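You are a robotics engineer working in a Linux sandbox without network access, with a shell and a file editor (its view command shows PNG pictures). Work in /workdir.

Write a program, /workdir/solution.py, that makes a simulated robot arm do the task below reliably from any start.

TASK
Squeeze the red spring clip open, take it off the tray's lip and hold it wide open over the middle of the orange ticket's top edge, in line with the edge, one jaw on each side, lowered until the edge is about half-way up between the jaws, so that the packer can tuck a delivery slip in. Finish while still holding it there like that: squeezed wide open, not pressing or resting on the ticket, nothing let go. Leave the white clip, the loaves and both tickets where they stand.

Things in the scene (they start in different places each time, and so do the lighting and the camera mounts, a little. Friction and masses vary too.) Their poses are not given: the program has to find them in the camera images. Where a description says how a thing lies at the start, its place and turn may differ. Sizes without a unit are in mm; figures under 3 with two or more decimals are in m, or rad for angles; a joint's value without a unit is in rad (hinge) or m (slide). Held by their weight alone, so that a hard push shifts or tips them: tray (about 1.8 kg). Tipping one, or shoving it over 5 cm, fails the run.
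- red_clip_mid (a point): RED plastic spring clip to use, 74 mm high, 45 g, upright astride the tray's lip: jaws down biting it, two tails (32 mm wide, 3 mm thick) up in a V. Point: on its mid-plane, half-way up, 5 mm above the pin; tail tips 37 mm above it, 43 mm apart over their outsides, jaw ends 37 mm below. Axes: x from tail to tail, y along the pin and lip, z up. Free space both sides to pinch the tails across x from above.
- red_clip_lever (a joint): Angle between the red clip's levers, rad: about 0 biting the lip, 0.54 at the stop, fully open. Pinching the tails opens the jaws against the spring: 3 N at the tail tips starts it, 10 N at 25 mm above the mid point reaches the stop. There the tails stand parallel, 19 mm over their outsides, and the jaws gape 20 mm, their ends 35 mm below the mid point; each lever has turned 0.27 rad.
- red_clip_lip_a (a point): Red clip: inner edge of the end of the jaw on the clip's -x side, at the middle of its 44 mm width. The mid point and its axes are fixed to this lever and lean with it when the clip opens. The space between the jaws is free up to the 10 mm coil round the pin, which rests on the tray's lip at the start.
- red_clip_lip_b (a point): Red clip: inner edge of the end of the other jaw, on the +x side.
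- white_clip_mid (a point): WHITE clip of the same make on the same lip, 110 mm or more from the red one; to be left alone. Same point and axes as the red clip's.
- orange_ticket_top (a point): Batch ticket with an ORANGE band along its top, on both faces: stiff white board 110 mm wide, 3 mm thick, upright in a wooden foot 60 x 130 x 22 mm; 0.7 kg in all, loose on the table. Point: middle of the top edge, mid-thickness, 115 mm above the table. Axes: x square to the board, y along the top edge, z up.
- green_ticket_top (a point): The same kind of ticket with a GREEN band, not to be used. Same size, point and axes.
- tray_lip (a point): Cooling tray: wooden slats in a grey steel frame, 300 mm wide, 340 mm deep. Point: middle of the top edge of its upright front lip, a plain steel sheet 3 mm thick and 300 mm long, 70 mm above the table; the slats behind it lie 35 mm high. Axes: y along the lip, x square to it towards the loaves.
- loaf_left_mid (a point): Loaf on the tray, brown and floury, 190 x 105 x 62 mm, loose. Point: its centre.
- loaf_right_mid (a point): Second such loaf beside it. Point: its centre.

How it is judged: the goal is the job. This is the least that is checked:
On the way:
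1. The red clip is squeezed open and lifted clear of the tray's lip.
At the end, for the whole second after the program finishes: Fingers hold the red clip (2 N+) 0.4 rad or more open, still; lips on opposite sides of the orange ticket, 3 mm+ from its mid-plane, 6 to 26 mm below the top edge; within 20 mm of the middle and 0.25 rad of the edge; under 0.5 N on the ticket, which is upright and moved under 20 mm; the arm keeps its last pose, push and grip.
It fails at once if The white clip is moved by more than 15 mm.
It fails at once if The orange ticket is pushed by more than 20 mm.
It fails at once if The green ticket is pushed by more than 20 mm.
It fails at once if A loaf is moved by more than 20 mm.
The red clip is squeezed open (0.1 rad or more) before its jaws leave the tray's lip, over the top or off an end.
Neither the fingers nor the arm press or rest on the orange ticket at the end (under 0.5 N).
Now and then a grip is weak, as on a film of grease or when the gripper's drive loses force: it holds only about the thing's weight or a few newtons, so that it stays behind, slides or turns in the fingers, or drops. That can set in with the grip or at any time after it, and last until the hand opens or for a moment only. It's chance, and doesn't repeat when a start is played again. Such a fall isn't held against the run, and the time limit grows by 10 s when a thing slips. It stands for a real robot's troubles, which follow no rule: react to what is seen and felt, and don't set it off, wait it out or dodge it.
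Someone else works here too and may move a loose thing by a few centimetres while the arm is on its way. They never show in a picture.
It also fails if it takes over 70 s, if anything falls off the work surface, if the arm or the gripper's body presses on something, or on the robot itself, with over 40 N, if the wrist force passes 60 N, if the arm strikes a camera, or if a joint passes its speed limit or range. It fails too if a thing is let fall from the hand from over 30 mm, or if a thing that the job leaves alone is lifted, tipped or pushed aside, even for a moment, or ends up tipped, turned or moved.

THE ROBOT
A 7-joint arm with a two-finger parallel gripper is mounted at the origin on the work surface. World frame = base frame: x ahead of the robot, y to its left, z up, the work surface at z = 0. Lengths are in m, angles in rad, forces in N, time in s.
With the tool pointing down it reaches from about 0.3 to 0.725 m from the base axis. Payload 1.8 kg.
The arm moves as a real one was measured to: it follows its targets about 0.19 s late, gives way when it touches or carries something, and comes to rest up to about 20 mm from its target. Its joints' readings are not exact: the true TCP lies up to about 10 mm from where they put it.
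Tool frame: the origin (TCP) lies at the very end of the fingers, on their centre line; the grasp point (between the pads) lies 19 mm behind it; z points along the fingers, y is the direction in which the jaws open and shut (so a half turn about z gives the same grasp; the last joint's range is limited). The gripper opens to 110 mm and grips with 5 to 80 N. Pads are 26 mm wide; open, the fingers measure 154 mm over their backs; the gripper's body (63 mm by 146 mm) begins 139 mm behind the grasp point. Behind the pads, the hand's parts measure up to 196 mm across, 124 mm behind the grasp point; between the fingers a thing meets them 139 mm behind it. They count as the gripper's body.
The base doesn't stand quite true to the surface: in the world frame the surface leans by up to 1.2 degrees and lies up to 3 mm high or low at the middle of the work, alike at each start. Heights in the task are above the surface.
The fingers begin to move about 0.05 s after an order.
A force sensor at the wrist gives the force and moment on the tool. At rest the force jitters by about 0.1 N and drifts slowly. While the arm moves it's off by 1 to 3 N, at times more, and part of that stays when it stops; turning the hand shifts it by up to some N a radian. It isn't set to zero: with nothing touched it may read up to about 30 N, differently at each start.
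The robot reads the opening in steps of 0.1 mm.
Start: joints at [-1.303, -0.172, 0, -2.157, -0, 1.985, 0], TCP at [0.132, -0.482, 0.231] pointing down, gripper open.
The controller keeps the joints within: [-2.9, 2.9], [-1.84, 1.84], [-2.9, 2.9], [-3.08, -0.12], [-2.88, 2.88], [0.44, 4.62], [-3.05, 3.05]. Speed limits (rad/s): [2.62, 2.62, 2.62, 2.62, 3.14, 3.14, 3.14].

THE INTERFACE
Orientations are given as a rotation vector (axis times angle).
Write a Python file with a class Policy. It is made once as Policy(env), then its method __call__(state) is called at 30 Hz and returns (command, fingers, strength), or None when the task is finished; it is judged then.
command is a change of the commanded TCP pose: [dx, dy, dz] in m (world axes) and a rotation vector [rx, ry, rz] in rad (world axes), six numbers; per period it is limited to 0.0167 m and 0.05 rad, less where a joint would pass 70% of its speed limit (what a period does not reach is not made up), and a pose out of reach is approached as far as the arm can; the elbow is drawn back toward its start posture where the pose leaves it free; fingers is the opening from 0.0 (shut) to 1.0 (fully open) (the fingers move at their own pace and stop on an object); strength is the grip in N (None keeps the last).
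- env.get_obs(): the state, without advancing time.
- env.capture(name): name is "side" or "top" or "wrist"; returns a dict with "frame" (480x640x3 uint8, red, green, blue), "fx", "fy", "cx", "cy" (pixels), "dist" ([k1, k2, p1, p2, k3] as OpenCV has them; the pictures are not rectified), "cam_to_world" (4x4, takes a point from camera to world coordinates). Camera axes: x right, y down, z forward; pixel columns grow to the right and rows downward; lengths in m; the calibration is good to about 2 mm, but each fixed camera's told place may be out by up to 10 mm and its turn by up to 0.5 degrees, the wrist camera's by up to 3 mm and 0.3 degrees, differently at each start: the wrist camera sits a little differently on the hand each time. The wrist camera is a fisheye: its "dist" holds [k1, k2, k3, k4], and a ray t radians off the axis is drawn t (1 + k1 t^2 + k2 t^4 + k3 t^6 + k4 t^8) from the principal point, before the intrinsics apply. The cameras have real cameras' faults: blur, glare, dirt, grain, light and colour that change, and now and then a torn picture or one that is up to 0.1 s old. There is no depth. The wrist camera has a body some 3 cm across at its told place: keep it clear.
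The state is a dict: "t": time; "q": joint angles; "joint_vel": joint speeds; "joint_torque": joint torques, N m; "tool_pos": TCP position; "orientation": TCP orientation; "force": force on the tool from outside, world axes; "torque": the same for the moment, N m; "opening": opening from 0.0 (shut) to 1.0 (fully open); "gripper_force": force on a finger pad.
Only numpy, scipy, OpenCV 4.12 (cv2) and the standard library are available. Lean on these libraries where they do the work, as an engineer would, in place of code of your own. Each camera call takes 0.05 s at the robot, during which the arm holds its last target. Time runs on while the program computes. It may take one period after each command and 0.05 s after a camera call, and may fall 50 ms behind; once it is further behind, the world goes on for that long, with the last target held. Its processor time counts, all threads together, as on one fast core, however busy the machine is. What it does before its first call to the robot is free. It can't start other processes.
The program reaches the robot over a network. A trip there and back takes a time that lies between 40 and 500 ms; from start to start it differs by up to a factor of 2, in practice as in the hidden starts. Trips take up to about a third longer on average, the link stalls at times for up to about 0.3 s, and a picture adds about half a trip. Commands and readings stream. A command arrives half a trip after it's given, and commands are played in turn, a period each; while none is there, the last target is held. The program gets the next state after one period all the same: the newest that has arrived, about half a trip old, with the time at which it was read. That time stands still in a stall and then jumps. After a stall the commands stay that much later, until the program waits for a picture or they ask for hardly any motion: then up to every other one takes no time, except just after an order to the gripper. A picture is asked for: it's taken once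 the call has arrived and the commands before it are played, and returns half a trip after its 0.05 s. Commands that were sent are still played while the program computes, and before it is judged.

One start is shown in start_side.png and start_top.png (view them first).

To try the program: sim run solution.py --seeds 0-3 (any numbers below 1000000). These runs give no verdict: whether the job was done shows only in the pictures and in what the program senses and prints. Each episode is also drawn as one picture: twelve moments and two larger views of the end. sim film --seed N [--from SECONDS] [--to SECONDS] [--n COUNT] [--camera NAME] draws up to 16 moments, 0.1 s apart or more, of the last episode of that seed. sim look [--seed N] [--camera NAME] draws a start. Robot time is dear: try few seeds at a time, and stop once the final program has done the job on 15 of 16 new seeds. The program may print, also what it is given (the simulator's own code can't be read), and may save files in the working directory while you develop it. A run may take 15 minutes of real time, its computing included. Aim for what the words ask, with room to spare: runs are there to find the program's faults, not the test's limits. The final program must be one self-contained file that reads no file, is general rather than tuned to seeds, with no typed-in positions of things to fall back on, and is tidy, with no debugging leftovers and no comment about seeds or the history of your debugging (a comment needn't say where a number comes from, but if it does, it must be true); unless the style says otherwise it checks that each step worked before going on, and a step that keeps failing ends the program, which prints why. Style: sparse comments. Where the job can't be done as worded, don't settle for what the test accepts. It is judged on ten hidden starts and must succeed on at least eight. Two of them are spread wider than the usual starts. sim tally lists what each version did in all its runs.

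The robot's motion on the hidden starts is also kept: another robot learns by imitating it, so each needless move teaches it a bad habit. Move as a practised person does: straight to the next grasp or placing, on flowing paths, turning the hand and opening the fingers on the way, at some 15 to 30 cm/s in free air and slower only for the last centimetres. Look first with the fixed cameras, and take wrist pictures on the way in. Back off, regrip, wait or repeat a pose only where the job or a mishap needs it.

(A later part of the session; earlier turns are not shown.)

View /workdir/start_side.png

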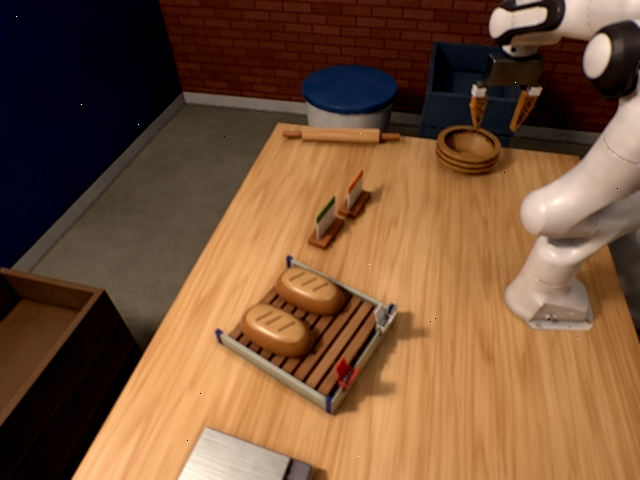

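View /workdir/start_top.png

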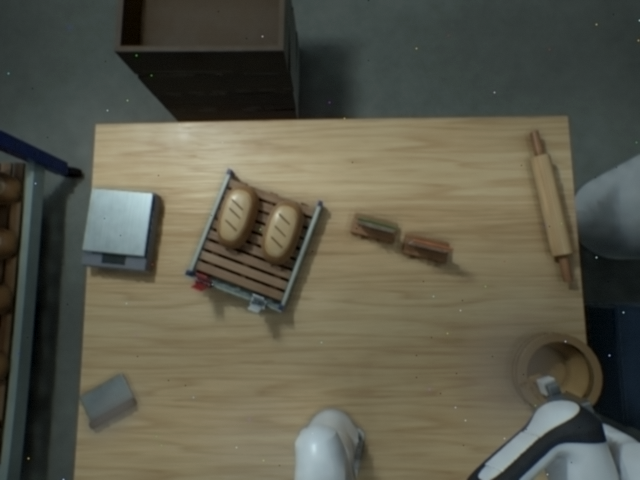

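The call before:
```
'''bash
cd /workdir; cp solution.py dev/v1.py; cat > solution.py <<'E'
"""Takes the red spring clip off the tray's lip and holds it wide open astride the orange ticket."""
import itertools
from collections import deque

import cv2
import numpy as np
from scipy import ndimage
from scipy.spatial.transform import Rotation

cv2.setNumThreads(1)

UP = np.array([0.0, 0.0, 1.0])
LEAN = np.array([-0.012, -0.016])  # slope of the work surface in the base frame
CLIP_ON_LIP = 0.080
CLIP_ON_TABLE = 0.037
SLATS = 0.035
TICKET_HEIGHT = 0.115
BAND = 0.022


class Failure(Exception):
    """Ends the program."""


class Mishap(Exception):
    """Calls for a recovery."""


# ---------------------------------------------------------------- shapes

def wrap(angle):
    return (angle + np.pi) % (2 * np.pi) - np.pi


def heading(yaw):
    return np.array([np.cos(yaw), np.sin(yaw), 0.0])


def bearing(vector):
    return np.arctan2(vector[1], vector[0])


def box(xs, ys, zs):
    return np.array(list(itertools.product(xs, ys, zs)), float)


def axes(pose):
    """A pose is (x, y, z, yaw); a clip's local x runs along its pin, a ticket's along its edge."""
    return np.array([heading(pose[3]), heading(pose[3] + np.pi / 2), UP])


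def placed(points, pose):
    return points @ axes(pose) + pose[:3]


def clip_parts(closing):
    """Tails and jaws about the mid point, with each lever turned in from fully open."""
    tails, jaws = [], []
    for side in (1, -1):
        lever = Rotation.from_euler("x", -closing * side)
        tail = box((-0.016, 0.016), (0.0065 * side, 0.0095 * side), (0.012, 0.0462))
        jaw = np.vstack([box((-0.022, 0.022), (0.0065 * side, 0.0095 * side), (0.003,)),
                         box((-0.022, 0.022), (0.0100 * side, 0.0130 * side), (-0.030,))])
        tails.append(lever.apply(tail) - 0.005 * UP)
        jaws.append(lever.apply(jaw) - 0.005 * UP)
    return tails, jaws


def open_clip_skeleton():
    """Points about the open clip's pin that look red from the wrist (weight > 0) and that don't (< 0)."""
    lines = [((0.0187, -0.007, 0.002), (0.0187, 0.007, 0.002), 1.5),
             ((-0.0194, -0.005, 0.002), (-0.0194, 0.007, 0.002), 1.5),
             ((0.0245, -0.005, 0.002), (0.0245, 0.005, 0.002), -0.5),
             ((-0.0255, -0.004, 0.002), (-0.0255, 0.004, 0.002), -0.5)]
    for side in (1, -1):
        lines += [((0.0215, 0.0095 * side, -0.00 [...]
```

View /workdir/pics/a.png

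```text
[0.559 0.192 0.08  1.78 ] 1.09 [ 0.465 -0.105  0.115  0.524] 2.86 2nd 0.71 [ 0.4   -0.135] [ 0.525 -0.325] 0.53
[0.394 0.315 0.08  1.833] 1.41 [ 0.41  -0.085  0.115  1.047] 3.21 2nd 1.76 [ 0.53 -0.32] [ 0.55  -0.335] 0.49
[0.489 0.234 0.08  1.361] 0.85 [ 0.46  -0.26   0.115  2.967] 2.99 2nd 0.81 [ 0.53 -0.27] [ 0.495 -0.09 ] 0.52
[0.573 0.073 0.08  1.518] 1.60 [ 0.545 -0.465  0.115  1.396] 4.46 2nd 1.64 [ 0.53  -0.535] [ 0.6 -0.1] 0.55
[0.453 0.304 0.08  2.042] 1.42 [ 0.54  -0.08   0.115  2.967] 4.08 2nd 1.38 [ 0.61  -0.085] [ 0.505 -0.305] 0.53
[0.532 0.379 0.08  1.047] 2.12 [ 0.535 -0.195  0.115  1.92 ] 3.59 2nd 1.62 [0.51  0.425] [ 0.59 -0.37] 0.53
[0.61  0.365 0.08  1.466] 1.91 [ 0.535 -0.24   0.115  1.047] 3.90 2nd 1.36 [ 0.445 -0.08 ] [ 0.465 -0.09 ] 0.51
[0.535 0.21  0.08  1.309] 1.56 [ 0.5   -0.205  0.115  2.094] 3.41 2nd 0.91 [ 0.26 -0.58] [ 0.475 -0.37 ] 0.52
[0.544 0.29  0.08  1.937] 1.55 [ 0.505 -0.39   0.115  2.618] 2.50 2nd 2.14 [ 0.245 -0.6  ] [ 0.5  -0.15] 0.55
[0.574 0.244 0.08  1.623] 2.00 [ 0.53  -0.29   0.115  1.571] 2.05 2nd 1.54 [ 0.275 -0.57 ] [ 0.57 -0.1 ] 0.54
[0.427 0.436 0.08  1.361] 1.62 [ 0.44  -0.035  0.115  1.571] 3.26 2nd 1.18 [ 0.53  -0.335] [ 0.555 -0.33 ] 0.50
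[0.474 0.231 0.08  1.466] 1.19 [ 0.49  -0.09   0.115  0.349] 4.40 2nd 2.06 [ 0.485 -0.295] [ 0.46  -0.315] 0.51
[0.411 0.308 0.08  1.518] 1.67 [ 0.655 -0.1    0.115  0.175] 3.87 2nd 1.47 [ 0.725 -0.08 ] [ 0.56  -0.335] 0.52
[0.521 0.154 0.08  1.204] 1.80 [ 0.585 -0.15   0.115  2.618] 3.40 2nd 1.01 [ 0.53  -0.105] [ 0.58 -0.36] 0.53
[0.524 0.145 0.08  1.676] 1.19 [ 0.565 -0.25   0.115  2.269] 4.92 2nd 1.86 [ 0.52  -0.065] [ 0.55  -0.075] 0.55
[0.553 0.089 0.08  1.885] 1.40 [ 0.485 -0.27   0.115  1.047] 4.46 2nd 1.44 [ 0.445 -0.33 ] [ 0.465 -0.105] 0.55
[0.48  0.25  0.08  1.623] 1.05 [ 0.525 -0.13   0.115  2.618] 3.17 2nd 1.08 [ 0.46 -0.1 ] [ 0.6   -0.355] 0.54
[0.573 0.271 0.08  0.995] 1.59 [ 0.53  -0.17   0.115  2.443] 4.83 2nd 1.59 [ 0.48 -0.12] [ 0.535 -0.325] 0.51
[0.417 0.125 0.08  1.518] 0.74 [ 0.625 -0.115  0.115  0.   ] 4.27 2nd 1.61 [ 0.525 -0.285] [ 0.545 -0.29 ] 0.49
[0.531 0.169 0.08  1.1  ] 2.04 [ 0.555 -0.095  0.115  2.269] 4.09 2nd 2.01 [ 0.455 -0.285] [ 0.47  -0.285] 0.55
[0.469 0.312 0.08  1.728] 1.33 [ 0.535 -0.175  0.115  2.793] 4.32 2nd 1.11 [ 0.47  -0.145] [ 0.55 -0.32] 0.53
202487 c1 76.8 c1 80.1 c1 80.3 [0.0 -0.5] st 0.27/0.07 prior 121.0 t1 124.5(125.3) s0 [-0.2 0.5] t1 122.8(119.0) s1 [0.0 0.3] t1 121.0(120.2) s0
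651371 c1 71.2 c1 75.9 c1 76.7 [1.0 -0.8] st 0.24/0.04 prior 117.9 t1 120.7(121.3) s0 [1.0 0.5] t1 120.7(121.3) s2 [1.0 0.0] t1 120.4(120.3) s0
111013 c1 76.1 c1 80.9 [0.0 0.7] st 0.30/0.14 prior 119.6 t1 121.5(122.0) s0 [0.3 0.3] t1 122.3(123.0) s1 [0.0 0.0] t1 122.6(123.0) s0 TRUE 121.9
371992 c1 74.1 c1 74.8 [0.0 -1.0] st 0.26/0.10 prior 113.8 t1 120.1(121.2) s0 [0.0 -0.2] t1 119.1(118.6) s1 [0.0 -0.2] t1 119.1(119.2) s0 TRUE 115.5
774541 c1 71.2 c1 74.1 [0.3 -0.2] st 0.18/0.10 prior 118.2 t1 123.0(123.9) s0 [0.0 0.5] t1 121.0(119.8) s1 [0.0 0.0] t1 120.4(119.9) s0 TRUE 119.0
973745 c1 79.7 c1 80.0 [0.0 0.5] st 0.29/0.14 prior 120.6 t1 124.2(125.0) s0 [0.0 0.5] t1 124.4(124.6) s1 [0.3 -0.2] t1 123.1(120.7) s0 TRUE 122.1
368336 c1 69.7 c1 78.8 [0.3 0.0] st 0.18/0.07 prior 120.2 t1 126.4(127.5) s0 [0.3 0.3] t1 125.7(125.2) s1 [0.3 0.0] t1 123.9(122.3) s0
691861 c1 75.1 c1 77.2 [0.5 0.3] st 0.17/0.05 prior 119.8 t1 122.6(123.3) s0 [0.3 0.5] t1 121.8(120.6) s1 [0.5 -0.5] t1 121.3(120.9) s0
727832 c1 76.5 c1 79.2 [-1.0 -0.2] st 0.20/0.05 prior 119.4 t1 121.4(121.9) s0 [-0.7 0.3] t1 121.1(120.8) s0 [-1.0 -0.2] t1 121.2(121.3) s0
920029 c1 73.8 c1 75.8 [0.0 -0.5] st 0.27/0.05 prior 115.8 t1 115.4(115.3) s0 [0.3 -0.5] t1 118.4(124.1) s1 [0.0 0.0] t1 122.7(123.2) s0
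672867 c1 69.5 c1 73.1 [1.3 -0.8] st 0.32/0.09 prior 115.8 t1 119.3(120.2) s0 [0.3 0.0] t1 117.7(116.6) s1 [1.0 -0.2] t1 117.9(117.9) s0
618743 c1 75.1 c1 74.8 [0.0 -0.8] st 0.23/0.10 prior 118.1 t1 121.3(122.1) s0 [0.0 0.0] t1 121.4(121.5) s1 [0.0 -0.2] t1 122.5(127.0) s1
145341 c1 79.2 c1 82.2 [0.0 0.3] st 0.19/0.11 prior 125.8 t1 133.7(134.6) s0 [0.0 0.3] t1 135.5(138.8) s1 [0.0 0.0] t1 133.4(128.2) s1
236979 c1 80.2 c1 84.4 [0.0 0.3] st 0.21/0.09 prior 120.7 t1 121.8(122.1) s0 [-0.2 1.3] t1 122.1(122.4) s1 [-0.2 0.5] t1 122.8(123.9) s0
897849 c1 80.4 c1 81.3 [0.3 1.0] st 0.24/0.08 prior 121.2 t1 120.4(120.2) s0 [0.0 0.7] t1 122.0(123.5) s1 [0.0 0.3] t1 122.4(122.8) s0
497955 c1 79.0 c1 79.4 [0.3 0.3] st 0.24/0.09 prior 123.7 t1 126.4(127.0) s0 [0.3 0.3] t1 125.2(124.0) s1 [0.3 0.0] t1 125.0(124.8) s0
753960 c1 82.8 c1 81.5 [0.0 0.5] st 0.27/0.06 prior 120.7 t1 123.0(123.6) s0 [0.0 0.5] t1 123.0(123.1) s1 [0.0 0.0] t1 122.9(122.8) s0
1_1980 c1 79.3 c1 78.7 [0.8 -0.5] st 0.25/0.04 prior 120.6 t1 121.8(122.1) s0 [0.8 -0.2] t1 123.1(124.3) s1 [0.8 -0.2] t1 123.5(123.9) s0
```

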